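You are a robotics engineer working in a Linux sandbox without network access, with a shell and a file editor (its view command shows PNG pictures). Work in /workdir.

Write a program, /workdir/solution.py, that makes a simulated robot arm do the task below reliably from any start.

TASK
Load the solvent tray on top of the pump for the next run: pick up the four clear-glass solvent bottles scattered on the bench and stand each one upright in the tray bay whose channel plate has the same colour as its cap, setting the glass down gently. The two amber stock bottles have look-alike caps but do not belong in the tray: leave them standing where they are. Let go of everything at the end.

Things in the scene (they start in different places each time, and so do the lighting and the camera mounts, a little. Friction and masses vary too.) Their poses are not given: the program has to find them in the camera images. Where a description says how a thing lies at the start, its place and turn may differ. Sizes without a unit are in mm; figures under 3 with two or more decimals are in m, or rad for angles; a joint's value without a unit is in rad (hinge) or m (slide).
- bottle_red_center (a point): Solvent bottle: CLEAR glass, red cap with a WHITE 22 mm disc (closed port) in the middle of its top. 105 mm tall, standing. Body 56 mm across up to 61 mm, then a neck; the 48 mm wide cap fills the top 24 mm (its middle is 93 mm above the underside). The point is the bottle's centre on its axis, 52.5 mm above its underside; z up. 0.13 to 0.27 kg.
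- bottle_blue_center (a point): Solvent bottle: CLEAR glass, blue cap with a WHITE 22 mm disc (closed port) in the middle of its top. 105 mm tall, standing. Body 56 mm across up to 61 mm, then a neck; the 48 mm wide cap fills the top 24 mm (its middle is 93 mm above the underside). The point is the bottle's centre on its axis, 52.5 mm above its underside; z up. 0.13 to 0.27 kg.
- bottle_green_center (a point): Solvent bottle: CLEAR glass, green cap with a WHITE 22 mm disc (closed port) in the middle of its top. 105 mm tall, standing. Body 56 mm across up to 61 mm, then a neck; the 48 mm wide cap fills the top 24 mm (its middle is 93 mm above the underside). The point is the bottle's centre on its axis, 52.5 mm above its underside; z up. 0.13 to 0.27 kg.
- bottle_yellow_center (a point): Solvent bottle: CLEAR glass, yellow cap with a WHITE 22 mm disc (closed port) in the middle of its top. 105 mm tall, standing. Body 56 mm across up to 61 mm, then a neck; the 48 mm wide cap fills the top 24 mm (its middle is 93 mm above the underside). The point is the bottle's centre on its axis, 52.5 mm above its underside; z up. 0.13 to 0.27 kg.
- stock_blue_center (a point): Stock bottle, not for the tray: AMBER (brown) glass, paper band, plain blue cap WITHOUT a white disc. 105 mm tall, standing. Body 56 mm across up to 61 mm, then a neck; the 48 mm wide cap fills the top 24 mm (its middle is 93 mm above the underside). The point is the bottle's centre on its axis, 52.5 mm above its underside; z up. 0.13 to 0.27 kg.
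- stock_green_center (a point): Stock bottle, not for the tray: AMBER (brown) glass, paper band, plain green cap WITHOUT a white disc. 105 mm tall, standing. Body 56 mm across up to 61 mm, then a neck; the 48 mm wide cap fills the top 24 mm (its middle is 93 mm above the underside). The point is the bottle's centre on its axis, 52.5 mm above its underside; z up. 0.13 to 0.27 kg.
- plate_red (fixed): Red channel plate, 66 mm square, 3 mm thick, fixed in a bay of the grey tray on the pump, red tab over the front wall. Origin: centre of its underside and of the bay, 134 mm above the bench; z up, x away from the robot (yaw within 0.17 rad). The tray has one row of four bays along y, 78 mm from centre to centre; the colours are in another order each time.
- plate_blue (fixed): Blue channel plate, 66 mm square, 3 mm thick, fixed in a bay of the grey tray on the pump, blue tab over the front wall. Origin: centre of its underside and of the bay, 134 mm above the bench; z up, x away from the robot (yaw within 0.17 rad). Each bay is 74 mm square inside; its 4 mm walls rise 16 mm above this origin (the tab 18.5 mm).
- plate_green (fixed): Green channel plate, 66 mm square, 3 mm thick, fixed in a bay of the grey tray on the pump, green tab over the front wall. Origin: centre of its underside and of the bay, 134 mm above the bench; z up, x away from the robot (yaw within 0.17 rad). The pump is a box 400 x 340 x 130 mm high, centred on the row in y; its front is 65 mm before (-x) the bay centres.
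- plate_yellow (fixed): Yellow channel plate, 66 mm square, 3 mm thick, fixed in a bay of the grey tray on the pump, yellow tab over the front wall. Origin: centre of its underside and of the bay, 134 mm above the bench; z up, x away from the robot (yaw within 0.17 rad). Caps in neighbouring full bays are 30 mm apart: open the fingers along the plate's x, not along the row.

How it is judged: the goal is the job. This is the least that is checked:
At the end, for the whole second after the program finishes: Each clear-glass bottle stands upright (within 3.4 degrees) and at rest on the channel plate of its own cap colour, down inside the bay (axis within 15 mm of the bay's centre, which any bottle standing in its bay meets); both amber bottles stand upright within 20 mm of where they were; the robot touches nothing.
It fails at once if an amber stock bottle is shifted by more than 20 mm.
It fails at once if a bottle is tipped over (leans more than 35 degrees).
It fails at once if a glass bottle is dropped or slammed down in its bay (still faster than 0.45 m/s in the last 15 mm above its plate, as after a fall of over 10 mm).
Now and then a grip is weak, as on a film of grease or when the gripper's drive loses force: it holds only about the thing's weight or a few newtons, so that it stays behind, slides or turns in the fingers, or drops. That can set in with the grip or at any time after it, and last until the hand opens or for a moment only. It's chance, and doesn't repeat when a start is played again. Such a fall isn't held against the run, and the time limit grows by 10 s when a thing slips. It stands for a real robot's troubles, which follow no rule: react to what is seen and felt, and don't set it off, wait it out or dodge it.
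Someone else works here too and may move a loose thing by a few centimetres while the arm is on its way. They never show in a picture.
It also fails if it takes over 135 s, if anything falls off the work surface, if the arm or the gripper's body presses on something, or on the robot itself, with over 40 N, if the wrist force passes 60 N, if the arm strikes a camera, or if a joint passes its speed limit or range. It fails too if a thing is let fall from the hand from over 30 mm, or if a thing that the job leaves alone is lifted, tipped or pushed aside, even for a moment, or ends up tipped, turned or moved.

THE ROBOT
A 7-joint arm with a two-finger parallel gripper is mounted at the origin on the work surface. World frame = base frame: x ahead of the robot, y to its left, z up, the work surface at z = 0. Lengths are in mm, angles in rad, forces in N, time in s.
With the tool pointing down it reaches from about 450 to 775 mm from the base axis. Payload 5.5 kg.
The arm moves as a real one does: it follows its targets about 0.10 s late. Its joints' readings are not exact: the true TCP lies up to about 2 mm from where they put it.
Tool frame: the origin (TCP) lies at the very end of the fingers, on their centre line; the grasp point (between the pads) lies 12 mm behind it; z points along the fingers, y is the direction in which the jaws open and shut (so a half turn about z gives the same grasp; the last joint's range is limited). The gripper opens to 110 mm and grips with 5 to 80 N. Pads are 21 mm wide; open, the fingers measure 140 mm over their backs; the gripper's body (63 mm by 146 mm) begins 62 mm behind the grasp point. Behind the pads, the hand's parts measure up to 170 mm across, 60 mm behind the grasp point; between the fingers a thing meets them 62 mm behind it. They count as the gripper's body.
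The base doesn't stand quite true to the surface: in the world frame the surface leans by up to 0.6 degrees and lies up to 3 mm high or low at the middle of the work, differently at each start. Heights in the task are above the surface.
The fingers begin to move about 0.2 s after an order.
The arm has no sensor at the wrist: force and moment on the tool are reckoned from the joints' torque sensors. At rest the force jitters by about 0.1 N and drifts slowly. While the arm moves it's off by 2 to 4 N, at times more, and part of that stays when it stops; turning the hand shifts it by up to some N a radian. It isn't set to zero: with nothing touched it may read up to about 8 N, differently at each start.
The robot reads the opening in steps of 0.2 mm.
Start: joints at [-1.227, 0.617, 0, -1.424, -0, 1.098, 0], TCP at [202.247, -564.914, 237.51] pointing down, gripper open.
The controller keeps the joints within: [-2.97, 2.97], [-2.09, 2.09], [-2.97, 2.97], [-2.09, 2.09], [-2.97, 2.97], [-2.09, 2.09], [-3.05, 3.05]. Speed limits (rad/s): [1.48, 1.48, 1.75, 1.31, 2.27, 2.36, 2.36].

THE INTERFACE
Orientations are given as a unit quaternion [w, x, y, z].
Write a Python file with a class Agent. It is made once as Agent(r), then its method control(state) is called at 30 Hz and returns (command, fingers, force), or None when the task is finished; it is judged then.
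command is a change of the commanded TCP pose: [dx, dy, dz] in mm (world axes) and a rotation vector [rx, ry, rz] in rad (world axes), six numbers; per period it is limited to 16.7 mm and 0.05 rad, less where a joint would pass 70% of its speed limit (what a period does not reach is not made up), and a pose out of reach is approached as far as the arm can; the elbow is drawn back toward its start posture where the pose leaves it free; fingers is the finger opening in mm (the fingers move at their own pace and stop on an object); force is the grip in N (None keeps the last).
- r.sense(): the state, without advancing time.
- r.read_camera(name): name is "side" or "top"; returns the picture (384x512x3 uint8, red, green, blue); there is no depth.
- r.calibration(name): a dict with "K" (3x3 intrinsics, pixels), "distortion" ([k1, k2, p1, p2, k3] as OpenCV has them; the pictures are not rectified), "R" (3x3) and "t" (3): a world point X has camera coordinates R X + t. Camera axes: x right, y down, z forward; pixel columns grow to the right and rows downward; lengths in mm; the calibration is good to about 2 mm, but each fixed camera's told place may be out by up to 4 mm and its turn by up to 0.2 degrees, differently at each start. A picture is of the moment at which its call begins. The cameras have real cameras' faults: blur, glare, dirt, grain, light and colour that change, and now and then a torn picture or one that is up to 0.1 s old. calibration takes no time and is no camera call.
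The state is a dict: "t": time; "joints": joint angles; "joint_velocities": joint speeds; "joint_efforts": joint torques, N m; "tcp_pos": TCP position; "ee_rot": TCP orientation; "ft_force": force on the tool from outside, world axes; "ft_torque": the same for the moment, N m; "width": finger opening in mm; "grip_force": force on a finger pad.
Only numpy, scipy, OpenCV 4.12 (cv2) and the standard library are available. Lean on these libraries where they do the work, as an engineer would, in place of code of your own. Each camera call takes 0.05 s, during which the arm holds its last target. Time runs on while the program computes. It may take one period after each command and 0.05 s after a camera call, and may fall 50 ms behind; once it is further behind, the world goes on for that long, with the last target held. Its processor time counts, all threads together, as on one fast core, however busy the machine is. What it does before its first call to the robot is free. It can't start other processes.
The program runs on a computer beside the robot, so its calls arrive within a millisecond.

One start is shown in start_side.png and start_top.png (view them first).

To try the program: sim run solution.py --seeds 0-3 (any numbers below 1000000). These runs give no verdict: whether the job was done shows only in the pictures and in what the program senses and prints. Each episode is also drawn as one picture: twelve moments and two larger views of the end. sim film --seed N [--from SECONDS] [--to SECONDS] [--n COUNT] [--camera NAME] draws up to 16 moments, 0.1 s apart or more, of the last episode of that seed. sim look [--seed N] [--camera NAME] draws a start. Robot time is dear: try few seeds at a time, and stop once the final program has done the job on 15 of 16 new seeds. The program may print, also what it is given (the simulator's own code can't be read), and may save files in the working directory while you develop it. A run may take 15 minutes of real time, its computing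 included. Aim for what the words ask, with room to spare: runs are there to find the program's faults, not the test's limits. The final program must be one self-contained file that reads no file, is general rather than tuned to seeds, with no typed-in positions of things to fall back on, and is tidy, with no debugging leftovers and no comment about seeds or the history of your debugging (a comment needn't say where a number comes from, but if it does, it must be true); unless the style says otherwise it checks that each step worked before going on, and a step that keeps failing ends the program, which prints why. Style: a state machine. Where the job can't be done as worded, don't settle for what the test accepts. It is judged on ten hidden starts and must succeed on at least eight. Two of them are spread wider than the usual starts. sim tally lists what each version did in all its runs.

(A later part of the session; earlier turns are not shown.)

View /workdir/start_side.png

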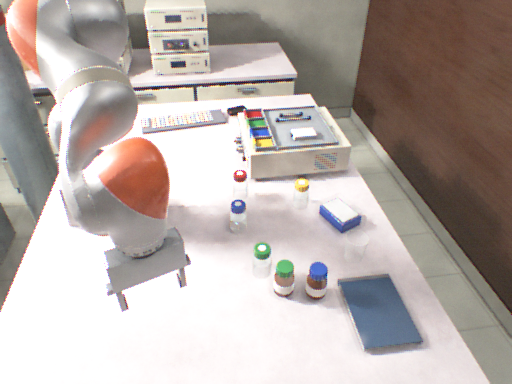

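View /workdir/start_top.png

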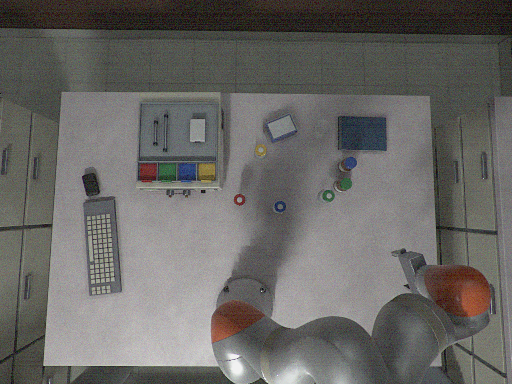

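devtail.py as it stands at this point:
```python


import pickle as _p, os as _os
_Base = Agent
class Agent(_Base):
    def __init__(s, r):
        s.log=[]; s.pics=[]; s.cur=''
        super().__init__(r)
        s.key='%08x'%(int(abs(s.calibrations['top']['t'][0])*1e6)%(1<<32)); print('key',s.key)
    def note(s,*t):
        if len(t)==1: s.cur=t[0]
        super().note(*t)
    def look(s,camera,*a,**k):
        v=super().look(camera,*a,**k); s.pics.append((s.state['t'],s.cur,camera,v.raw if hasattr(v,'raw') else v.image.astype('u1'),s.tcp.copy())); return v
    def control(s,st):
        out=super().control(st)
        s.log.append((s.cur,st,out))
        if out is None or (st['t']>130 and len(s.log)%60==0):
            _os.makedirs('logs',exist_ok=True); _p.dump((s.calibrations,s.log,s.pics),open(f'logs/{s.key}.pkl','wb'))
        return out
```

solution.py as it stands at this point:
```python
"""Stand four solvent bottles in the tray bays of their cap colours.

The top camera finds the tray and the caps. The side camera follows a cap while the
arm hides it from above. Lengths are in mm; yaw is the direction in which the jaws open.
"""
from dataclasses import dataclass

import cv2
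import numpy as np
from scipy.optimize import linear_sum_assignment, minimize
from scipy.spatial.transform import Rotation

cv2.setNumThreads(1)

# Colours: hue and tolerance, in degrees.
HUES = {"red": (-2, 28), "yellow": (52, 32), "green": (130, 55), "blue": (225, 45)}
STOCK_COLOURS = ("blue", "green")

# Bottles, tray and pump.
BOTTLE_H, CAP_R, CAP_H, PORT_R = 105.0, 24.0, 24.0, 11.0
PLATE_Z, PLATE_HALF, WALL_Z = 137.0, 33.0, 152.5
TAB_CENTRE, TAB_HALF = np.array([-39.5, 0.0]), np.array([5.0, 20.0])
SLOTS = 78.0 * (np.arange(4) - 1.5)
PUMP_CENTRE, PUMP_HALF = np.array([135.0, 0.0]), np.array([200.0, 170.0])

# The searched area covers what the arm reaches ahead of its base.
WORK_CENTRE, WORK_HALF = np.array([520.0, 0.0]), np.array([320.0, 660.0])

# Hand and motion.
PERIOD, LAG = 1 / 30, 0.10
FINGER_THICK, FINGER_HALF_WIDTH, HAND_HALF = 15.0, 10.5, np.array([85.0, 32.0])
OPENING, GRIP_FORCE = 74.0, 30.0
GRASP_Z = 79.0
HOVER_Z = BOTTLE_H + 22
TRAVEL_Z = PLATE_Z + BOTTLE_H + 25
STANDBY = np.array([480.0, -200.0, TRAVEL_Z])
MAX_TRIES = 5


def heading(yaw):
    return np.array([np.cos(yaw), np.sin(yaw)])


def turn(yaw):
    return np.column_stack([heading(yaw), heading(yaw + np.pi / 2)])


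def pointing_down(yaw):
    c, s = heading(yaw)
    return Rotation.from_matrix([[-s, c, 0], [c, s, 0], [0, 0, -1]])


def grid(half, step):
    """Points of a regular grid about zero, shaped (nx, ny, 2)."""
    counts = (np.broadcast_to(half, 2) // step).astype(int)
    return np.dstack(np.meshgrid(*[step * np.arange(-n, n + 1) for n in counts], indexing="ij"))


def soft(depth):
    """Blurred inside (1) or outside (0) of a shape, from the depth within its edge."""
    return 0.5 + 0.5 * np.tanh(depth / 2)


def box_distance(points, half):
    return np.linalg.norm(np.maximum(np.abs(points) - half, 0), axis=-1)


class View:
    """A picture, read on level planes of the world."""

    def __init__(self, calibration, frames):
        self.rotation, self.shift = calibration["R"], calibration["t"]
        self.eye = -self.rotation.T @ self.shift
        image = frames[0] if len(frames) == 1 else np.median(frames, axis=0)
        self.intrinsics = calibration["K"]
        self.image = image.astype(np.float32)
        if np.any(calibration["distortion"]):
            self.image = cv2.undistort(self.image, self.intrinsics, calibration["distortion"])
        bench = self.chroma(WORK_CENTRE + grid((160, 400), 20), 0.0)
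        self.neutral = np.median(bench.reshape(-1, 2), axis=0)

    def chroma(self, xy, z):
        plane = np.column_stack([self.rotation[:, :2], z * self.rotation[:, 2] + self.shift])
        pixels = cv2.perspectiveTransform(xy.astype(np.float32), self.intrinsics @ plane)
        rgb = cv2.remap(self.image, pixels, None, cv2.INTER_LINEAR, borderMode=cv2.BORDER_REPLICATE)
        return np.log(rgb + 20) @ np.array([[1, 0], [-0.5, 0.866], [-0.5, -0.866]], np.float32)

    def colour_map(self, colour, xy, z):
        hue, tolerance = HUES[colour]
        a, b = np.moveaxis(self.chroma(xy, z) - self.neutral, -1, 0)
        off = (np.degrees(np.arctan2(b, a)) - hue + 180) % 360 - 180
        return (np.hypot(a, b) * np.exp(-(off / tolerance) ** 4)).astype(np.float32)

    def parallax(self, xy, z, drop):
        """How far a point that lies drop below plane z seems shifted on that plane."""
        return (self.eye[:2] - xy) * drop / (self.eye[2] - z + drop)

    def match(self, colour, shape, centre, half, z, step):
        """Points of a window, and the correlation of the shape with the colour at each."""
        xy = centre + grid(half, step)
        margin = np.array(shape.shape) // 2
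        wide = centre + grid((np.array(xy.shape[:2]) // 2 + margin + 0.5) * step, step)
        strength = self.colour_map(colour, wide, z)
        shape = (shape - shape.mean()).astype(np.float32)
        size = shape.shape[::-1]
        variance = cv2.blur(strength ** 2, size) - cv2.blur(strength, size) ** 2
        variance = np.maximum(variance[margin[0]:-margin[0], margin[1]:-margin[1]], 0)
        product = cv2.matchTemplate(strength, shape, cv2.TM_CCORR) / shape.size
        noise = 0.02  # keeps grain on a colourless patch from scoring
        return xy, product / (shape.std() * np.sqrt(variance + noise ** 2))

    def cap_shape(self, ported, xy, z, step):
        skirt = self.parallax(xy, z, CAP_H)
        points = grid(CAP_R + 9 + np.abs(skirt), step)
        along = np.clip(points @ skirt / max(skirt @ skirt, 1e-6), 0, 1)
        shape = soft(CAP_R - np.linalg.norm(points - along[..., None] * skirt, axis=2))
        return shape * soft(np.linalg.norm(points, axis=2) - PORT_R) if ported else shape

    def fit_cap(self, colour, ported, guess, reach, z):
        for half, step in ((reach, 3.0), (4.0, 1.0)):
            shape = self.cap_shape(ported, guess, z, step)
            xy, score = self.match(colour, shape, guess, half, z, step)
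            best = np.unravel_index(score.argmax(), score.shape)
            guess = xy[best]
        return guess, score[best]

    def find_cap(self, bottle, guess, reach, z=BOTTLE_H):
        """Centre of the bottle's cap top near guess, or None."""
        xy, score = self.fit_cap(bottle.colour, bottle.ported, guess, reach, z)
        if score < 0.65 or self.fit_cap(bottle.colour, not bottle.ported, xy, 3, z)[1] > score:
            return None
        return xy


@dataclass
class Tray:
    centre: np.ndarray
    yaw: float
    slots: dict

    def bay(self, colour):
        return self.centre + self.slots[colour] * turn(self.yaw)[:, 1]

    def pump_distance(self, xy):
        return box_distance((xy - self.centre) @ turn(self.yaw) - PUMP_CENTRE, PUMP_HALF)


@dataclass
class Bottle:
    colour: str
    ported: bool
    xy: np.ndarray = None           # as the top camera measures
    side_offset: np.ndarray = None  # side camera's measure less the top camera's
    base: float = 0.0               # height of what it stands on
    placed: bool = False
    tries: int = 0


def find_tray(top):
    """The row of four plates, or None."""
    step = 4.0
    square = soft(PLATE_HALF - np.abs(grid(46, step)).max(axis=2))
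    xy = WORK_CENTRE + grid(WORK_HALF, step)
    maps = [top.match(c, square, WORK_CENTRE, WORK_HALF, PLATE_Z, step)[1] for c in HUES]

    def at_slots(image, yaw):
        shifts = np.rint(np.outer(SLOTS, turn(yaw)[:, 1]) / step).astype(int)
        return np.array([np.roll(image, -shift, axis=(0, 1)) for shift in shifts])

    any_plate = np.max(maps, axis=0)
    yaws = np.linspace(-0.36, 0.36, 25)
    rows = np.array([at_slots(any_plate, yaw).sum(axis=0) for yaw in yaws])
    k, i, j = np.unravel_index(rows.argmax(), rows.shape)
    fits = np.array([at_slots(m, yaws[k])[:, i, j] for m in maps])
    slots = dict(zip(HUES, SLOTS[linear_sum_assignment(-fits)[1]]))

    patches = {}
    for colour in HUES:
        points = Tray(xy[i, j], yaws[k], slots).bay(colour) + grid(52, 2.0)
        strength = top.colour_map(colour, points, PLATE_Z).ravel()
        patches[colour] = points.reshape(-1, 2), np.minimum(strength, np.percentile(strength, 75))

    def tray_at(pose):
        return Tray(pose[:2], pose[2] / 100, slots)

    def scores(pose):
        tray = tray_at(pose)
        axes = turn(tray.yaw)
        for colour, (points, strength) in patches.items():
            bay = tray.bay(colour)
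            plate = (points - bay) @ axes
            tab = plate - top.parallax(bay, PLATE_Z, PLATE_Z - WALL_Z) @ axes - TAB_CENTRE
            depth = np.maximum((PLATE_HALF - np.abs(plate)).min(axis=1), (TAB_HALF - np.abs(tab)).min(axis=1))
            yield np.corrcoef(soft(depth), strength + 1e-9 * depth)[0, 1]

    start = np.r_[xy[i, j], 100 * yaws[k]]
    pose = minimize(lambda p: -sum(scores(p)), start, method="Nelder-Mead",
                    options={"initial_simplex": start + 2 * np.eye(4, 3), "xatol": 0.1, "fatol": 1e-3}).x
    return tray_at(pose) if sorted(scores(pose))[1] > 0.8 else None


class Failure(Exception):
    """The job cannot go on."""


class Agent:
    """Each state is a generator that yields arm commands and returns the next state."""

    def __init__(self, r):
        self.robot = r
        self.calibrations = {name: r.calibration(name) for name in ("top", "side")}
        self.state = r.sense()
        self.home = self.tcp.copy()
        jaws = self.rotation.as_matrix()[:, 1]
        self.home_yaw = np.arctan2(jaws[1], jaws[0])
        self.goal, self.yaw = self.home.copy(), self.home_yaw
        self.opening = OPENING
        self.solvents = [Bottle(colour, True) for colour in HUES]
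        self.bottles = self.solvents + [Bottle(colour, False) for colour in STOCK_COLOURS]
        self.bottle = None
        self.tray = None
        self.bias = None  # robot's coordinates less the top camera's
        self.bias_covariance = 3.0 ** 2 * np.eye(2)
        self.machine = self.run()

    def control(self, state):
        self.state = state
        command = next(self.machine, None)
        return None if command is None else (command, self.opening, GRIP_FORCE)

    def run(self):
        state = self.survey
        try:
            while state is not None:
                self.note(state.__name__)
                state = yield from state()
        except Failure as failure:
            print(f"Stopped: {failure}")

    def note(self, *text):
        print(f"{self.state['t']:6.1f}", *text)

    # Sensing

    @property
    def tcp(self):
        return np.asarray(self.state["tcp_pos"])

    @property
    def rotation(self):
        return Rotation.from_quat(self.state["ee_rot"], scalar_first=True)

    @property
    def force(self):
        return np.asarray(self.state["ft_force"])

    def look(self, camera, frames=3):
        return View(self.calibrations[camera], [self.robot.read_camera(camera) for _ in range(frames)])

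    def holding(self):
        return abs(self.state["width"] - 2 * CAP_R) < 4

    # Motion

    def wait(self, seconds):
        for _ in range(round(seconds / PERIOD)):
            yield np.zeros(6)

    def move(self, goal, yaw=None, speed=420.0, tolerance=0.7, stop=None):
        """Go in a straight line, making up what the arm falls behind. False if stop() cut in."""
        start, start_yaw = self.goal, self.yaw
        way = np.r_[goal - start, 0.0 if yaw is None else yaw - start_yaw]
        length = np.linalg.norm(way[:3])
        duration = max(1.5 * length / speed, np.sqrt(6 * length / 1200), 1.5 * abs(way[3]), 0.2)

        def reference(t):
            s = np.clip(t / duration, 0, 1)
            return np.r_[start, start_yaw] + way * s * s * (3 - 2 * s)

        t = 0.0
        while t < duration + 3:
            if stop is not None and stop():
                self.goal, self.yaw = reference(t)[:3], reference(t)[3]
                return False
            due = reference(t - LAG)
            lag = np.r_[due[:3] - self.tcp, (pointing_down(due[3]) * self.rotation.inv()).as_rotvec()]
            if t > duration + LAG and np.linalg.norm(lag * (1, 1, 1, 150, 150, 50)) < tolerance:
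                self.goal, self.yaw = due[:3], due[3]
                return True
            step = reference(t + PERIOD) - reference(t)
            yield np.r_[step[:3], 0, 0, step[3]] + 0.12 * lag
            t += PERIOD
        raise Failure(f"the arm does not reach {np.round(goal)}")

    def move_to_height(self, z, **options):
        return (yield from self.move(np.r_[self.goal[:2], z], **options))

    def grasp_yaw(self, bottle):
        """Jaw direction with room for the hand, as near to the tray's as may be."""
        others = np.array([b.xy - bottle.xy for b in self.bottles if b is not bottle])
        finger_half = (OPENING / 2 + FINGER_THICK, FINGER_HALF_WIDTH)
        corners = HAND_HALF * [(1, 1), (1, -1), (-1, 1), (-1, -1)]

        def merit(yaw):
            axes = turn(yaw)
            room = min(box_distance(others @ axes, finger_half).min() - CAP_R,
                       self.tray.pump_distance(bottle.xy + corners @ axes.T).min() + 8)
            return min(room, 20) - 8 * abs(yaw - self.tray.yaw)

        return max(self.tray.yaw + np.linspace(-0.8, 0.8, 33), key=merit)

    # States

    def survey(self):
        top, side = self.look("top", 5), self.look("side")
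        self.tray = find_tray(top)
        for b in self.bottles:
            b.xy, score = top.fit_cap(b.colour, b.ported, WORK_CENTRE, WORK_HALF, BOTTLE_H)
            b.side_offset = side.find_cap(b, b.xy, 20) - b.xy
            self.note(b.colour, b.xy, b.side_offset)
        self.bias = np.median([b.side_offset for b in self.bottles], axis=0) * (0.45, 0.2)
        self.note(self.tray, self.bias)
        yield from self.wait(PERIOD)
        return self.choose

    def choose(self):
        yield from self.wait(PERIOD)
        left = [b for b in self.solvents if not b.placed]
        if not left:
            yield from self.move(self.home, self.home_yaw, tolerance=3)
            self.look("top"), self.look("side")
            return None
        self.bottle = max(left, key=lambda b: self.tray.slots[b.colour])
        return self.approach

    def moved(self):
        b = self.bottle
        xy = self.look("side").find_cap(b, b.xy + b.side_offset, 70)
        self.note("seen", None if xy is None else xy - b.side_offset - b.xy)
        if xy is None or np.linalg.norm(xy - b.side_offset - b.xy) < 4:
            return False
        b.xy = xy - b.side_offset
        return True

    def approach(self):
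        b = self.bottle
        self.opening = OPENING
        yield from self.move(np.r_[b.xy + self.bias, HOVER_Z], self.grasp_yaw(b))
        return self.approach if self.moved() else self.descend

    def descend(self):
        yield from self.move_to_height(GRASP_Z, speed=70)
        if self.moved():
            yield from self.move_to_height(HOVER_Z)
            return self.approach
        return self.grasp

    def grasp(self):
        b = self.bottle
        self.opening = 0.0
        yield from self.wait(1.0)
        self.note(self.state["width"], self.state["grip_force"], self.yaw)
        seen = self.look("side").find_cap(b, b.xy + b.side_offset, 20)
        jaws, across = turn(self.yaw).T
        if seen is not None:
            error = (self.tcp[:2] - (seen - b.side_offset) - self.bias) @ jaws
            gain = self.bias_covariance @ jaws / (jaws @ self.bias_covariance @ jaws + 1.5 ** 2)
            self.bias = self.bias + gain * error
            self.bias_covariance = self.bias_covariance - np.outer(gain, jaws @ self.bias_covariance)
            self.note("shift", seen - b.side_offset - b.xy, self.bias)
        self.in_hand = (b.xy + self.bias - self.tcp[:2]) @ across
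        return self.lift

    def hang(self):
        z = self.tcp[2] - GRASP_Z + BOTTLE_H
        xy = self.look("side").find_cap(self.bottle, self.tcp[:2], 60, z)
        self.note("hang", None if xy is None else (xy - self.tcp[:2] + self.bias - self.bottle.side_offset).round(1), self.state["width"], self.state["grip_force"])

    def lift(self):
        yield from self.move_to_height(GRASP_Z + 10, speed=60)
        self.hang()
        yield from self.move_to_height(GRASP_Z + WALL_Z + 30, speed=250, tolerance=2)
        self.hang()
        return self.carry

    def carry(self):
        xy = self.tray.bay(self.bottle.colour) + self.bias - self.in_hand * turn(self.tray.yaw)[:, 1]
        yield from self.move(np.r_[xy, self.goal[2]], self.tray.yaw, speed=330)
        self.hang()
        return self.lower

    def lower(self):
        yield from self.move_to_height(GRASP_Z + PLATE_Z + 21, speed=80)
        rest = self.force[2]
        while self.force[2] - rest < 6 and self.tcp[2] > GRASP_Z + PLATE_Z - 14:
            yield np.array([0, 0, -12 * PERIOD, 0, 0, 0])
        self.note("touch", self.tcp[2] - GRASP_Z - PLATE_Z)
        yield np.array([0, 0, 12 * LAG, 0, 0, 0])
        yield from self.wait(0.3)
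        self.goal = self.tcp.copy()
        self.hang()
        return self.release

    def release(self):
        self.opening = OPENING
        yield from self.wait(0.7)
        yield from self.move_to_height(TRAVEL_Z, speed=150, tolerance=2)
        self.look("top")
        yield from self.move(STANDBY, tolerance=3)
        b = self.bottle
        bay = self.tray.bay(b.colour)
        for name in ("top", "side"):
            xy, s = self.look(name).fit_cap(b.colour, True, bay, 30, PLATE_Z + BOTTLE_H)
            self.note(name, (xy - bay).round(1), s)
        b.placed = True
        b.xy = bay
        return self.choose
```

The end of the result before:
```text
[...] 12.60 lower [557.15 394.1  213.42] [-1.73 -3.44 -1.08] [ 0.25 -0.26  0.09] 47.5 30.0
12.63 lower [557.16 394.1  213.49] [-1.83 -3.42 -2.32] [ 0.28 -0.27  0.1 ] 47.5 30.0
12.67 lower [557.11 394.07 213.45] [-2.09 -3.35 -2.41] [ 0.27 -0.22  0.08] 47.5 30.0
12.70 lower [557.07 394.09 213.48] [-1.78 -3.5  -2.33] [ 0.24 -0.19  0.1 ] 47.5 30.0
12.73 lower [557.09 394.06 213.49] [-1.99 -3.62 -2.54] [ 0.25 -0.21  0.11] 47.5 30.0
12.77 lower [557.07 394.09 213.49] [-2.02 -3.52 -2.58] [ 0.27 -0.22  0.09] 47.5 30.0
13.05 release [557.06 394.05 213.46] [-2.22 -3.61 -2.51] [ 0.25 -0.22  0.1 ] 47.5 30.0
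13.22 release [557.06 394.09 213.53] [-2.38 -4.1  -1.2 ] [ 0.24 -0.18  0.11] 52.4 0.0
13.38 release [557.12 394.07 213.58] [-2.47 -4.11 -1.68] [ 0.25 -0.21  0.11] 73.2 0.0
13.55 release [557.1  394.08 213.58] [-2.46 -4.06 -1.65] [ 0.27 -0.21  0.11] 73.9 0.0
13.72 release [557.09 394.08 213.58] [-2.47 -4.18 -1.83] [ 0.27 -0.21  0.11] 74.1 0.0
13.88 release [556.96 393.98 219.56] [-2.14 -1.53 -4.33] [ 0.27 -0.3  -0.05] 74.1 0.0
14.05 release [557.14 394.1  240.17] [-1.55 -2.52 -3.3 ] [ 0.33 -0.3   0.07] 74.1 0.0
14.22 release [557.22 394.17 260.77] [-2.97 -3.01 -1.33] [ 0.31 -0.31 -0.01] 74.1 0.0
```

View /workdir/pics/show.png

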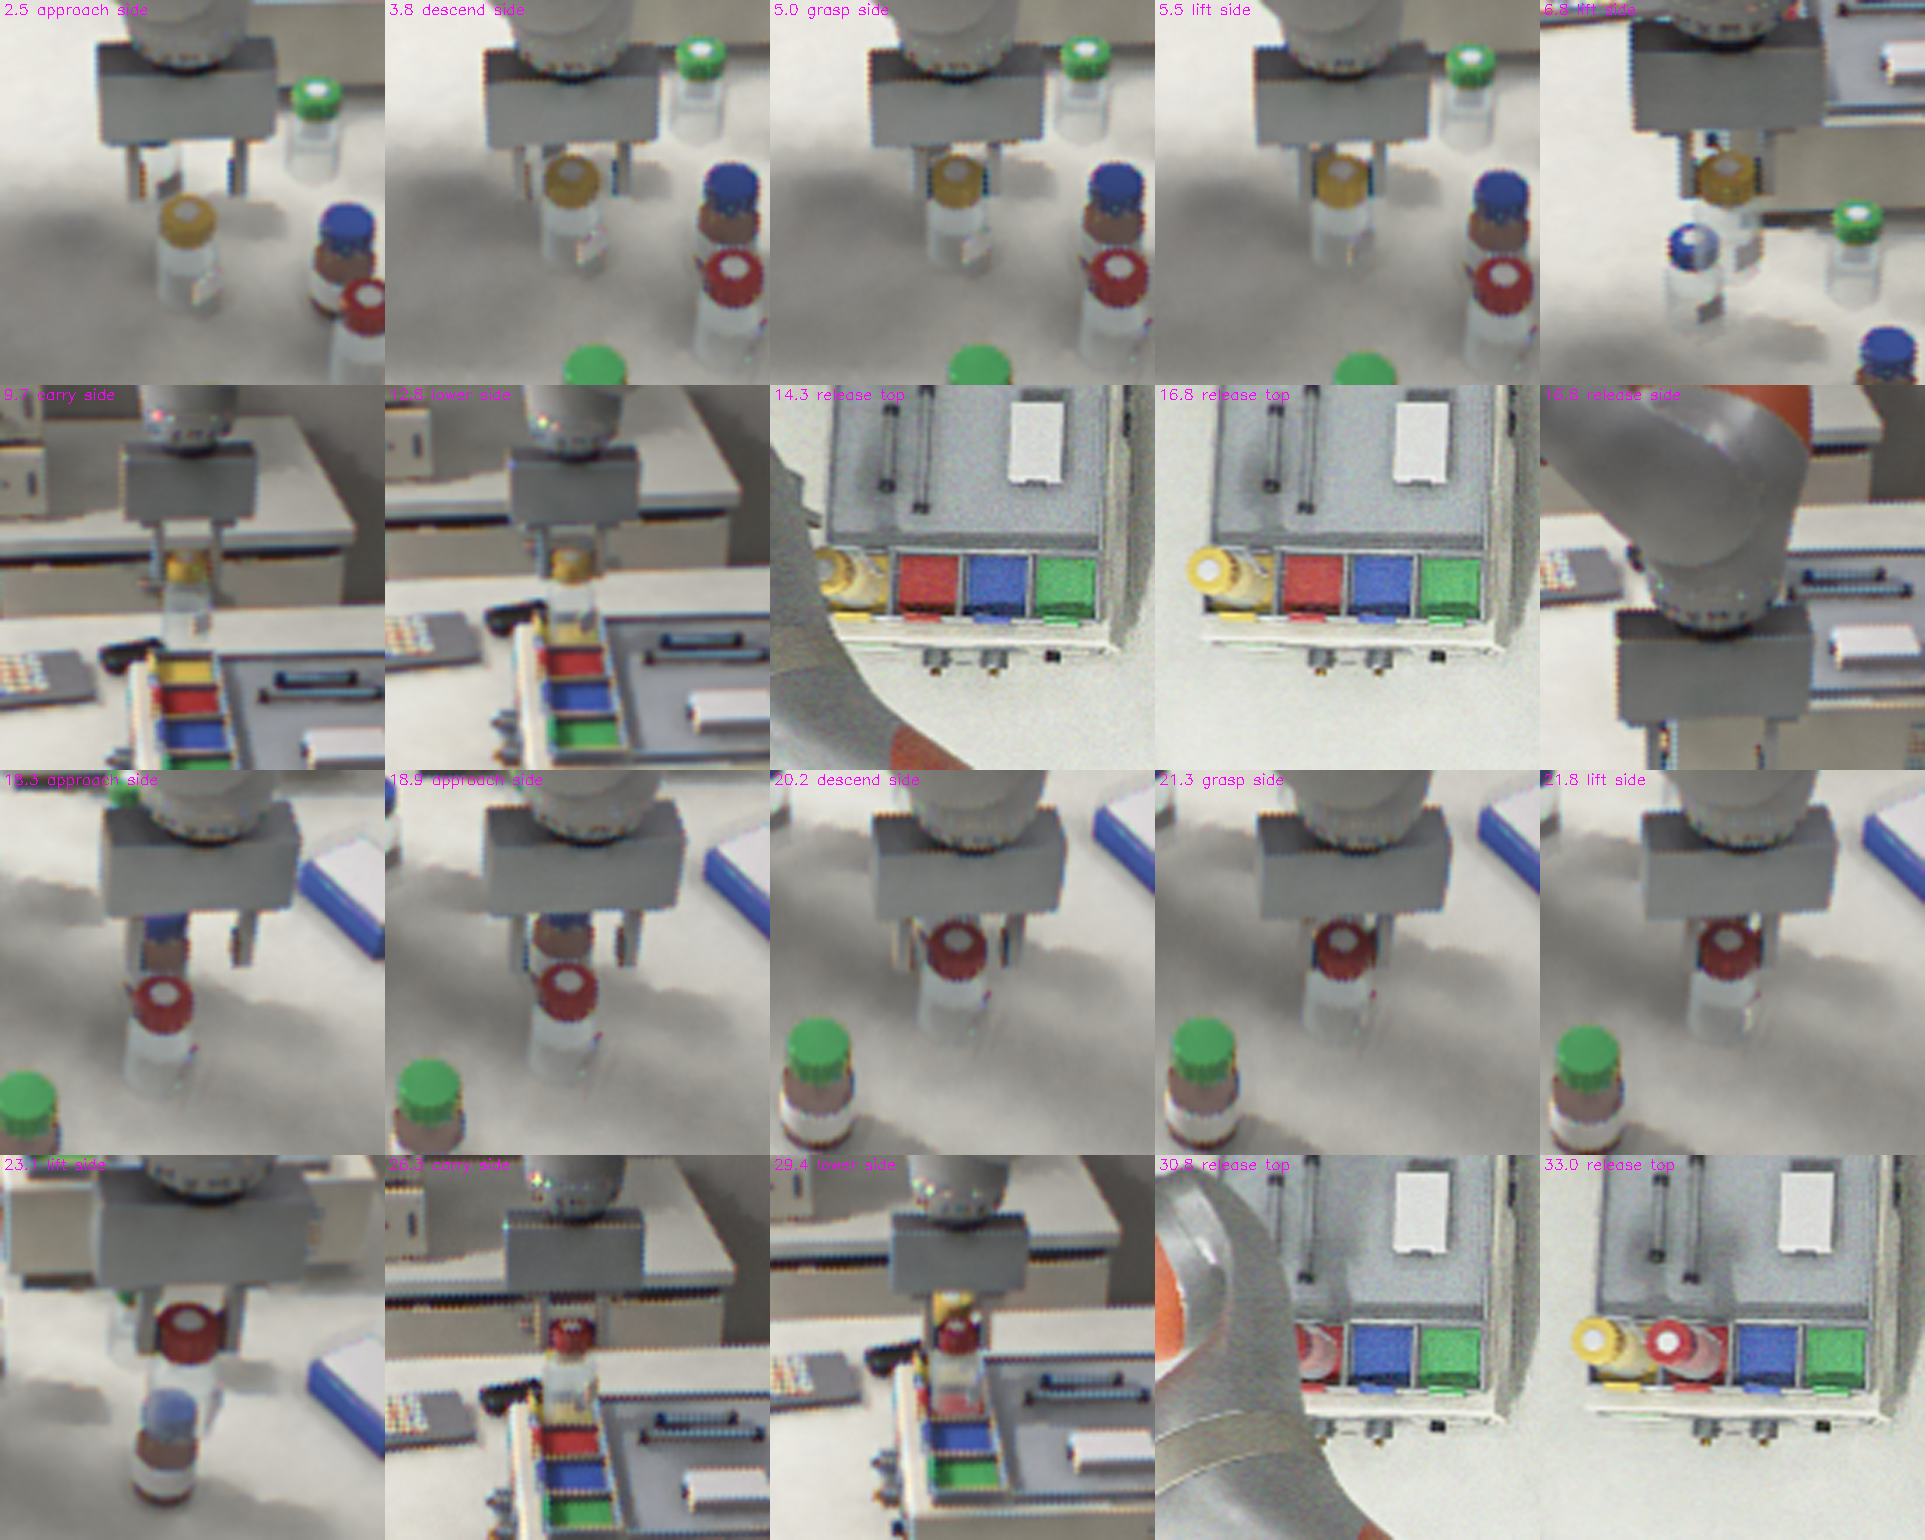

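```bash
cd /workdir; python3 - <<'E'
s=open('solution.py').read()
s=s[:s.index('class Failure')]
s=s.replace('''OPENING, GRIP_FORCE = 74.0, 30.0
GRASP_Z = 79.0
HOVER_Z = BOTTLE_H + 22
''','''NEAR_RADIUS, TOOL_LENGTH = 430.0, 284.0
OPENING, GRIP_FORCE = 74.0, 35.0
GRASP_Z, HOVER_Z = 79.0, BOTTLE_H + 20  # above the bottle's underside
CARRY_Z = GRASP_Z + WALL_Z + 30
TOUCH_SPEED, TOUCH_FORCE = 12.0, 6.0
''')
s=s.replace('''def pointing_down(yaw):
    c, s = heading(yaw)
    return Rotation.from_matrix([[-s, c, 0], [c, s, 0], [0, 0, -1]])
''','''def tool_rotation(pose):
    """Fingers down at pose (x, y, z, yaw), with the wrist leaning outward close to the base."""
    x, y, _, yaw = pose
    c, s = heading(yaw)
    radius = np.hypot(x, y)
    lean = max(NEAR_RADIUS - radius, 0) / TOOL_LENGTH * np.array([-y, x, 0]) / radius
    return Rotation.from_rotvec(lean) * Rotation.from_matrix([[-s, c, 0], [c, s, 0], [0, 0, -1]])
''')
a=s.index('    def fit_cap');b=s.index('@dataclass')
s=s[:a]+'''    def fit_cap(self, colour, ported, guess, reach, z):
        """Best centre near guess for a cap whose top is at height z, and its correlation."""
        for half, step in ((reach, 3.0), (4.0, 1.0)):
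            shape = self.cap_shape(ported, guess, z, step)
            xy, score = self.match(colour, shape, guess, half, z, step)
            best = np.unravel_index(score.argmax(), score.shape)
            guess = xy[best]
        return guess, score[best]

    def find_cap(self, bottle, guess, reach, z):
        """Centre of this bottle's cap near guess; None if hidden or if it is the look-alike."""
        xy, score = self.fit_cap(bottle.colour, bottle.ported, guess, reach, z)
        if score < 0.65 or self.fit_cap(bottle.colour, not bottle.ported, xy, 3, z)[1] > score:
            return None
        return xy


'''+s[b:]
s=s.replace('''    tries: int = 0
''','''    tries: int = 0

    @property
    def name(self):
        return f"{self.colour} {'solvent' if self.ported else 'stock'} bottle"

    @property
    def top(self):
        return self.base + BOTTLE_H
''')
s+='''class Failure(Exception):
    """The job cannot go on."""


class Agent:
    """Each state is a generator that yields arm commands and returns the next state."""

    def __init__(self, r):
        self.robot = r
        self.calibrations = {name: r.calibration(name) for name in ("top", "side")}
        self.state = r.sense()
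        jaws = self.rotation.as_matrix()[:, 1]
        self.home = np.r_[self.tcp[:2], TRAVEL_Z, np.arctan2(jaws[1], jaws[0])]
        self.pose = np.r_[self.tcp, self.home[3]]  # x, y, z, yaw last asked of the arm
        self.opening = OPENING
        self.solvents = [Bottle(colour, True) for colour in HUES]
        self.bottles = self.solvents + [Bottle(colour, False) for colour in STOCK_COLOURS]
        self.bottle = None
        self.tray = None
        self.bias = None  # robot's coordinates less the top camera's
        self.bias_covariance = 3.0 ** 2 * np.eye(2)
        self.pad_offset = 0.0  # held bottle's axis from the TCP, across the jaws
        self.held_offset = None  # held cap from the TCP, as the side camera measures
        self.machine = self.run()

    def control(self, state):
        self.state = state
        command = next(self.machine, None)
        return None if command is None else (command, self.opening, GRIP_FORCE)

    def run(self):
        state = self.survey
        try:
            while state is not None:
                state = yield from state()
        except Failure as failure:
            self.report(f"stopped: {failure}")

    def report(self, text):
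        print(f"{self.state['t']:5.1f} s  {text}")

    def retry(self, reason):
        self.report(f"{self.bottle.name}: {reason}")
        self.bottle.tries += 1
        if self.bottle.tries >= MAX_TRIES:
            raise Failure(f"the {self.bottle.name} failed {MAX_TRIES} times, last because {reason}")

    # Sensing

    @property
    def tcp(self):
        return np.asarray(self.state["tcp_pos"])

    @property
    def rotation(self):
        return Rotation.from_quat(self.state["ee_rot"], scalar_first=True)

    @property
    def wrench(self):
        return np.r_[self.state["ft_force"], self.state["ft_torque"]]

    def look(self, camera, frames=3):
        return View(self.calibrations[camera], [self.robot.read_camera(camera) for _ in range(frames)])

    def empty(self):
        return self.state["width"] < 2 * CAP_R - 6

    def firm(self):
        return abs(self.state["width"] - 2 * CAP_R) < 3 and self.state["grip_force"] > 0.6 * GRIP_FORCE

    def locate(self, bottle, top, side):
        """Search for a standing bottle on the bench, then on the pump. True if found."""
        found = []
        for base in (0.0, PLATE_Z) if bottle.tries else (0.0,):
            z = base + BOTTLE_H
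            xy = top.find_cap(bottle, WORK_CENTRE, WORK_HALF, z)
            if xy is None:
                seen = side.find_cap(bottle, WORK_CENTRE, WORK_HALF, z)
                xy = None if seen is None else top.find_cap(bottle, seen, 18, z)
            if xy is not None and (self.tray.pump_distance(xy) == 0) == (base > 0):
                found.append((xy, base, side.find_cap(bottle, xy, 21, z)))
        if not found:
            return False
        bottle.xy, bottle.base, seen = min(found, key=lambda f: f[2] is None)
        bottle.side_offset = None if seen is None else seen - bottle.xy
        return True

    def refresh(self):
        """Measure again the bottles on the bench that both cameras see."""
        top, side = self.look("top"), self.look("side")
        for bottle in self.bottles:
            xy = None if bottle.placed else top.find_cap(bottle, bottle.xy, 70, bottle.top)
            seen = None if xy is None else side.find_cap(bottle, xy + bottle.side_offset, 6, bottle.top)
            if seen is not None:
                bottle.xy, bottle.side_offset = xy, seen - xy

    def follow(self, bottle, side, least):
        """Update a bottle's place if the side camera shows it moved. True if it did."""
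        seen = side.find_cap(bottle, bottle.xy + bottle.side_offset, 75, bottle.top)
        if seen is None or np.linalg.norm(seen - bottle.side_offset - bottle.xy) < least:
            return False
        bottle.xy = seen - bottle.side_offset
        return True

    def slide(self):
        """How far the held bottle has slid down the fingers; 0 if the cap is hidden."""
        side = self.look("side")
        z = self.tcp[2] - GRASP_Z + BOTTLE_H
        due = self.tcp[:2] + self.held_offset
        per_mm = side.parallax(due, z, 1.0)
        seen = side.find_cap(self.bottle, due + 10 * per_mm, (15, 36), z)
        return 0.0 if seen is None else (seen - due) @ per_mm / (per_mm @ per_mm)

    def in_bay(self, bottle, top):
        bay = self.tray.bay(bottle.colour)
        xy = top.find_cap(bottle, bay, 24, PLATE_Z + BOTTLE_H)
        return xy is not None and np.abs((xy - bay) @ turn(self.tray.yaw)).max() < 12

    # Motion

    def wait(self, seconds):
        for _ in range(round(seconds / PERIOD)):
            yield np.zeros(6)

    def move(self, goal, speed=420.0, tolerance=0.7, stop=None):
        """Go straight to (x, y, z, yaw), making up any lag. False if stop() cut it short."""
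        start, way = self.pose, goal - self.pose
        length = np.linalg.norm(way[:3])
        duration = max(1.5 * length / speed, np.sqrt(length / 200), 1.5 * abs(way[3]), 0.2)

        def reference(t):
            s = np.clip(t / duration, 0, 1)
            return start + way * s * s * (3 - 2 * s)

        def towards(pose, position, rotation):
            return np.r_[pose[:3] - position, (tool_rotation(pose) * rotation.inv()).as_rotvec()]

        for t in np.arange(0, duration + 3, PERIOD):
            self.pose = reference(t)
            if stop is not None and stop():
                return False
            lag = towards(reference(t - LAG), self.tcp, self.rotation)
            if t > duration + LAG and np.linalg.norm(lag * (1, 1, 1, 150, 150, 50)) < tolerance:
                return True
            yield towards(reference(t + PERIOD), self.pose[:3], tool_rotation(self.pose)) + 0.12 * lag
        raise Failure(f"the arm does not reach {np.round(goal[:3])}")

    def move_to_height(self, z, **options):
        return (yield from self.move(np.r_[self.pose[:2], z, self.pose[3]], **options))

    def touch_down(self, lowest):
        """Creep down until the bottle stands. Gives the contact's wrench, or None without one."""
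        free, contact = [self.wrench], None
        while contact is None and self.tcp[2] > lowest and not self.empty():
            yield np.array([0, 0, -TOUCH_SPEED * PERIOD, 0, 0, 0])
            rest = np.median(free[-20:], axis=0)
            if self.wrench[2] - rest[2] < TOUCH_FORCE:
                free.append(self.wrench)
                continue
            yield from self.wait(2 * LAG)
            if self.wrench[2] - rest[2] > TOUCH_FORCE:
                contact = self.wrench - rest
                yield np.array([0, 0, 0.3, 0, 0, 0])
        yield from self.wait(LAG)
        self.pose = np.r_[self.tcp, self.pose[3]]
        return contact

    def set_fingers(self, opening, speed):
        while self.opening != opening:
            self.opening = np.clip(opening, self.opening - speed * PERIOD, self.opening + speed * PERIOD)
            yield np.zeros(6)
        yield from self.wait(0.35)

    def open_hand(self):
        self.opening = self.state["width"]
        yield from self.set_fingers(OPENING, 150)
        for _ in range(60):
            if self.state["width"] > OPENING - 3:
                return
            yield np.zeros(6)
        raise Failure("the hand does not open")

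    def grasp_yaw(self, bottle):
        """Jaw direction with room for the hand, as near to the tray's as may be."""
        if bottle.base > 0:
            return self.tray.yaw
        others = np.array([b.xy - bottle.xy for b in self.bottles if b is not bottle])
        finger_half = (OPENING / 2 + FINGER_THICK, FINGER_HALF_WIDTH)
        corners = HAND_HALF * [(1, 1), (1, -1), (-1, 1), (-1, -1)]

        def merit(yaw):
            axes = turn(yaw)
            room = min(box_distance(others @ axes, finger_half).min() - CAP_R,
                       self.tray.pump_distance(bottle.xy + corners @ axes.T).min() + 8)
            return min(room, 20) - 8 * abs(yaw - self.tray.yaw)

        return max(self.tray.yaw + np.linspace(-0.8, 0.8, 33), key=merit)

    def learn_bias(self, cap_xy):
        """The jaws centre the cap on the TCP, which tells the cameras' error along them."""
        jaws = heading(self.pose[3])
        error = (self.tcp[:2] - cap_xy - self.bias) @ jaws
        gain = self.bias_covariance @ jaws / (jaws @ self.bias_covariance @ jaws + 1.5 ** 2)
        self.bias = self.bias + gain * error
        self.bias_covariance = self.bias_covariance - np.outer(gain, jaws @ self.bias_covariance)

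    # States

    def survey(self):
        """With the arm out of sight, find the tray and every bottle that is not in its bay."""
        for _ in range(MAX_TRIES):
            top, side = self.look("top", 5), self.look("side")
            self.tray = self.tray or find_tray(top)
            if self.tray is None:
                missing = ["tray"]
            else:
                for bottle in self.solvents:
                    if bottle.placed and not self.in_bay(bottle, top):
                        bottle.placed = False
                        bottle.tries += 1
                missing = [b.name for b in self.bottles if not (b.placed or self.locate(b, top, side))]
            yield from self.wait(0.5 if missing else PERIOD)
            if not missing:
                break
        else:
            raise Failure(f"not seen standing: {', '.join(missing)}")
        offsets = [b.side_offset for b in self.bottles if b.side_offset is not None]
        if not offsets:
            raise Failure("the side camera shows no bottle")
        offset = np.median(offsets, axis=0)
        for bottle in self.bottles:
            if bottle.side_offset is None:
                bottle.side_offset = offset
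        if self.bias is None:
            self.bias = offset * (0.45, 0.2)  # the side camera judges its depth, y, less well
        if all(b.placed for b in self.solvents):
            self.report("done: all four bottles stand in their bays")
            return None
        return self.choose

    def choose(self):
        """Fill the row from its far end, so that no bottle is carried over another in the tray."""
        left = [b for b in self.solvents if not b.placed]
        self.bottle = max(left, key=lambda b: (b.base, self.tray.slots[b.colour]))
        if self.bottle.base > 0:
            yield from self.move_to_height(TRAVEL_Z, tolerance=2)
        return self.approach

    def approach(self):
        bottle = self.bottle
        goal = np.r_[bottle.xy + self.bias, bottle.base + HOVER_Z, self.grasp_yaw(bottle)]
        yield from self.move(goal)
        side = self.look("side")
        for other in self.bottles:
            if other is not bottle and not other.placed:
                self.follow(other, side, 12)
        if self.follow(bottle, side, 4):
            self.retry("it has been moved")
            return self.approach
        if abs(self.grasp_yaw(bottle) - goal[3]) > 0.15:
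            self.retry("a neighbour has been moved")
            return self.approach
        return self.descend

    def descend(self):
        bottle = self.bottle
        rest = self.wrench[:3]
        clear = yield from self.move_to_height(
            bottle.base + GRASP_Z, speed=55, stop=lambda: np.linalg.norm(self.wrench[:3] - rest) > 10)
        if clear and not self.follow(bottle, self.look("side"), 4.5):
            return self.grasp
        if not clear:
            yield np.array([0, 0, 6.0, 0, 0, 0])
        self.retry("it has been moved" if clear else "the fingers touched something")
        yield from self.move_to_height(bottle.base + HOVER_Z)
        return self.approach if clear else self.withdraw

    def grasp(self):
        bottle = self.bottle
        yield from self.set_fingers(2 * CAP_R - 6, 70)
        self.opening = 0.0
        yield from self.wait(0.3)
        if not self.firm():
            self.retry("the grip is not firm")
            return self.regrip
        seen = self.look("side").find_cap(bottle, bottle.xy + bottle.side_offset, 18, bottle.top)
        if seen is None:
            seen = bottle.xy + bottle.side_offset
        elif bottle.base == 0:
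            self.learn_bias(seen - bottle.side_offset)
        self.held_offset = seen - self.tcp[:2]
        self.pad_offset = (bottle.xy + self.bias - self.tcp[:2]) @ turn(self.pose[3])[:, 1]
        return self.lift

    def regrip(self):
        yield from self.open_hand()
        yield from self.move_to_height(self.bottle.base + HOVER_Z)
        self.follow(self.bottle, self.look("side"), 2.5)
        return self.approach

    def lift(self):
        """Raise the bottle a little, then fully, seeing each time that it came along."""
        for z, speed in ((self.bottle.base + GRASP_Z + 9, 60), (CARRY_Z, 250)):
            yield from self.move_to_height(z, speed=speed, tolerance=1.5, stop=lambda: not self.firm())
            if not self.firm() or self.slide() > 4:
                self.retry("it slips in the fingers")
                return self.put_back
        return self.carry

    def put_back(self):
        """Stand a slipping bottle where it was taken, to grip it afresh."""
        standing = self.bottle.base + GRASP_Z
        yield from self.move_to_height(min(self.pose[2], standing + 28), speed=300, tolerance=2, stop=self.empty)
        yield from self.touch_down(standing)
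        return self.withdraw if self.empty() else self.regrip

    def carry(self):
        xy = self.tray.bay(self.bottle.colour) + self.bias - self.pad_offset * turn(self.tray.yaw)[:, 1]
        if (yield from self.move(np.r_[xy, CARRY_Z, self.tray.yaw], speed=330, stop=self.empty)):
            return self.lower
        self.retry("it fell from the hand")
        return self.withdraw

    def lower(self):
        """Feel for the plate. A contact as high as a wall means: step away from it and try again."""
        for limit in (7, 11, 11, 11):
            standing = PLATE_Z + GRASP_Z
            slide = max(self.slide(), 0)
            yield from self.move_to_height(standing + slide + 21, speed=80, stop=self.empty)
            contact = yield from self.touch_down(standing - 14)
            if self.empty():
                self.retry("it fell from the hand")
                return self.withdraw
            height = self.tcp[2] - standing
            if contact is None or height < limit or height - self.slide() < limit:
                return self.release
            self.report(f"{self.bottle.name}: it met a wall of the bay")
            force, torque = contact[:3], 1000 * contact[3:]
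            away = np.array([torque[1], -torque[0]]) + GRASP_Z * force[:2]
            yield from self.move_to_height(standing + slide + 24, speed=80)
            yield from self.move(self.pose + np.r_[6 * away / np.linalg.norm(away), 0, 0])
        raise Failure(f"the {self.bottle.name} does not go into its bay")

    def release(self):
        yield from self.open_hand()
        yield from self.move_to_height(TRAVEL_Z, speed=150, tolerance=2)
        self.bottle.placed = True
        self.bottle.xy = self.tray.bay(self.bottle.colour)
        return self.withdraw if all(b.placed for b in self.solvents) else self.inspect

    def inspect(self):
        """Look at the bench from over the tray, then at the tray from over the bench."""
        self.refresh()
        yield from self.move(np.r_[STANDBY, self.tray.yaw], tolerance=3)
        if self.in_bay(self.bottle, self.look("top")):
            return self.choose
        self.retry("it is not seen in its bay")
        return self.withdraw

    def withdraw(self):
        """Take the empty hand out of the cameras' way."""
        yield from self.open_hand()
        yield from self.move_to_height(TRAVEL_Z, tolerance=2)
        yield from self.move(self.home, tolerance=3)
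        return self.survey
'''
s=s.replace("MAX_TRIES = 5","MAX_TRIES = 6")
open('solution.py','w').write(s)
E
cat > devtail.py <<'E'


import pickle as _p, os as _os
_Base = Agent
class Agent(_Base):
    def __init__(s, r):
        s.log=[]; s.pics=[]; s.cur=''; s.line=[]
        super().__init__(r)
        s.key='%08x'%(int(abs(s.calibrations['top']['t'][0])*1e6)%(1<<32)); print('key',s.key)
    def run(s):
        state=s.survey
        try:
            while state is not None:
                s.cur=state.__name__
                state=yield from state()
                if s.cur=='grasp': s.line.append(f'{s.bottle.colour} r{np.hypot(*s.bottle.xy):.0f} yaw{s.pose[3]:.2f} bias{s.bias.round(1)} pad{s.pad_offset:.1f}')
                if s.cur=='lower': s.line.append(f'touch {s.tcp[2]-216:.1f}')
                if s.cur in('inspect','survey'): print('   ',*s.line); s.line=[]
        except Failure as f: s.report(f'stopped: {f}')
    def slide(s):
        v=super().slide(); s.line.append(f's{v:.1f}'); return v
    def in_bay(s,b,top):
        xy,sc=top.fit_cap(b.colour,True,s.tray.bay(b.colour),24,242); s.line.append(f'bay{(xy-s.tray.bay(b.colour)).round()}{sc:.2f}'); return super().in_bay(b,top)
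    def look(s,camera,*a,**k):
        v=super().look(camera,*a,**k); s.pics.append((s.state['t'],s.cur,camera,v.image.astype('u1'),s.tcp.copy())); return v
    def control(s,st):
        out=super().control(st)
        s.log.append((s.cur,st,out))
        _os.makedirs('logs',exist_ok=True)
        if len(s.log)==1: s.f=open(f'logs/{s.key}.pk','wb'); _p.dump(s.calibrations,s.f)
        _p.dump((s.log[-1],s.pics),s.f); s.pics=[]; s.f.flush()
        return out
E
cat > lg.py <<'E'
import pickle,sys,numpy as np
np.set_printoptions(precision=2,suppress=True,linewidth=200)
def load(k):
    f=open(f'logs/{k}.pk','rb');cal=pickle.load(f);log=[];pics=[]
    while 1:
        try:a,b=pickle.load(f)
        except EOFError:break
        log.append(a);pics+=b
    return cal,log,pics
if __name__=='__main__':
    cal,log,pics=load(sys.argv[1]);t0,t1,n=map(float,sys.argv[2:5])
    for i,(c,s,o) in enumerate(log):
        if t0<s['t']<t1 and i%n==0: print('%.2f'%s['t'],c,s['tcp_pos'],s['ft_force'],s['ft_torque'],'%.1f %.1f'%(s['width'],s['grip_force']))
E
sed -i "s/^cal,log,pics=.*/import lg;cal,log,pics=lg.load(sys.argv[1])/" show.py
cat solution.py devtail.py > dev.py; time sim run dev.py --seeds 0,1,4,5 || time sim run dev.py --seeds 2-5
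```

```text
seed 0: ran (65.97 s, 0.17 s of it while the program computed)
  peaks (forces smoothed over 0.04 s; joint_speed as a share of its limit): {'wrist_N': 25.68, 'joint_speed': 0.54}
  printed:
    key 034601e7
       
      5.7 s  red solvent bottle: the grip is not firm
        red r640 yaw0.06 bias[-2.   0.3] pad0.0 red r640 yaw0.06 bias[-3.5  0.2] pad-0.0 s0.2 s-1.4 s-2.2 touch 2.6 bay[1. 1.]0.94
        blue r530 yaw0.06 bias[-3.4  0.2] pad-0.0 s-0.6 s-0.8 s-1.9 touch 1.8 bay[1. 0.]0.93
        green r528 yaw0.06 bias[-3.4  0.2] pad0.0 s-0.6 s-1.3 s1.0 touch 5.4 bay[ 1. -1.]0.93
     64.7 s  done: all four bottles stand in their bays
        yellow r656 yaw0.06 bias[-3.1  0.2] pad-0.0 s-1.2 s0.3 s0.5 touch 2.2 bay[1. 1.]0.94 bay[1. 0.]0.94 bay[ 1. -1.]0.93 bay[1. 0.]0.92
seed 1: ran (63.56 s, 0.17 s of it while the program computed)
  peaks (forces smoothed over 0.04 s; joint_speed as a share of its limit): {'wrist_N': 35.5, 'joint_speed': 0.59}
  printed:
    key 02176728
       
        blue r644 yaw0.40 bias[ 0.8 -2.7] pad0.0 s-0.1 s1.2 s2.9 touch 0.2 bay[-3. -3.]0.80
        green r598 yaw0.00 bias[ 2.  -3.7] pad-1.0 s0.5 s0.0 s1.5 touch -0.8 bay[-1. -4.]0.83
        red r442 yaw0.00 bias[ 2.  -3.8] pad-0.0 s-0.9 s-0.5 s2.5 touch -1.2 bay[-1. -2.]0.85
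     62.3 s  done: all four bottles stand in their bays
        yellow r697 yaw0.00 bias[ 2.3 -4. ] pad-0.2 s-0.4 s0.7 s2.0 touch -0.8 bay[-1. -2.]0.86 bay[ 0. -3.]0.84 bay[-1. -4.]0.83 bay[-3. -3.]0.80
seed 4: ran (62.54 s, 0.23 s of it while the program computed)
  peaks (forces smoothed over 0.04 s; joint_speed as a share of its limit): {'wrist_N': 31.67, 'joint_speed': 0.51}
  printed:
    key 029ce583
       
        blue r512 yaw0.04 bias[3.6 0.9] pad0.0 s-0.6 s-1.6 s-3.9 touch -1.7 bay[ 2. -2.]0.89
        red r634 yaw0.04 bias[3.2 0.9] pad-0.0 s-0.2 s-0.4 s-2.7 touch -1.5 bay[ 1. -1.]0.92
        green r489 yaw0.04 bias[3.2 0.9] pad0.0 s0.0 s-0.8 s-3.0 touch -2.2 bay[ 1. -3.]0.90
     61.2 s  done: all four bottles stand in their bays
        yellow r524 yaw0.04 bias[2.9 0.9] pad0.0 s-0.2 s0.6 s-0.1 touch -0.7 bay[ 1. -1.]0.92 bay[0. 0.]0.86 bay[ 1. -3.]0.89 bay[ 2. -2.]0.89
seed 5: ran (73.08 s, 0.23 s of it while the program computed)
  peaks (forces smoothed over 0.04 s; joint_speed as a share of its limit): {'wrist_N': 34.02, 'joint_speed': 0.59}
  printed:
    key 02e50f09
       
        yellow r710 yaw0.07 bias[ 1.6 -0.3] pad0.0 s-0.9 s-1.6 s-1.5 touch 5.3 bay[ 1. -3.]0.89
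        blue r703 yaw0.07 bias[ 0.8 -0.3] pad0.0 s-0.6 s-1.9 s-2.9 touch 2.0 bay[0. 0.]0.88
        red r427 yaw0.07 bias[ 0.8 -0.3] pad-0.0 s-0.4 s-0.8 s0.9 touch 3.1 bay[ 0. -2.]0.91
     50.3 s  green solvent bottle: it slips in the fingers
     71.8 s  done: all four bottles stand in their bays
        green r616 yaw0.07 bias[ 1.1 -0.3] pad0.0 s-0.2 s6.1 green r616 yaw0.07 bias[ 1.3 -0.3] pad0.0 s-1.7 s0.0 s2.6 touch -3.4 bay[ 0. -2.]0.91 bay[ 1. -3.]0.89 bay[ 0. -4.]0.83 bay[0. 0.]0.88
seed 0 drawn, picture: /workdir/pics/film_17_0.png
seed 1 drawn, picture: /workdir/pics/film_17_1.png
seed 4 drawn, picture: /workdir/pics/film_17_4.png
seed 5 drawn, picture: /workdir/pics/film_17_5.png
4 run

real	1m48.392s
user	0m0.042s
sys	0m0.008s
```

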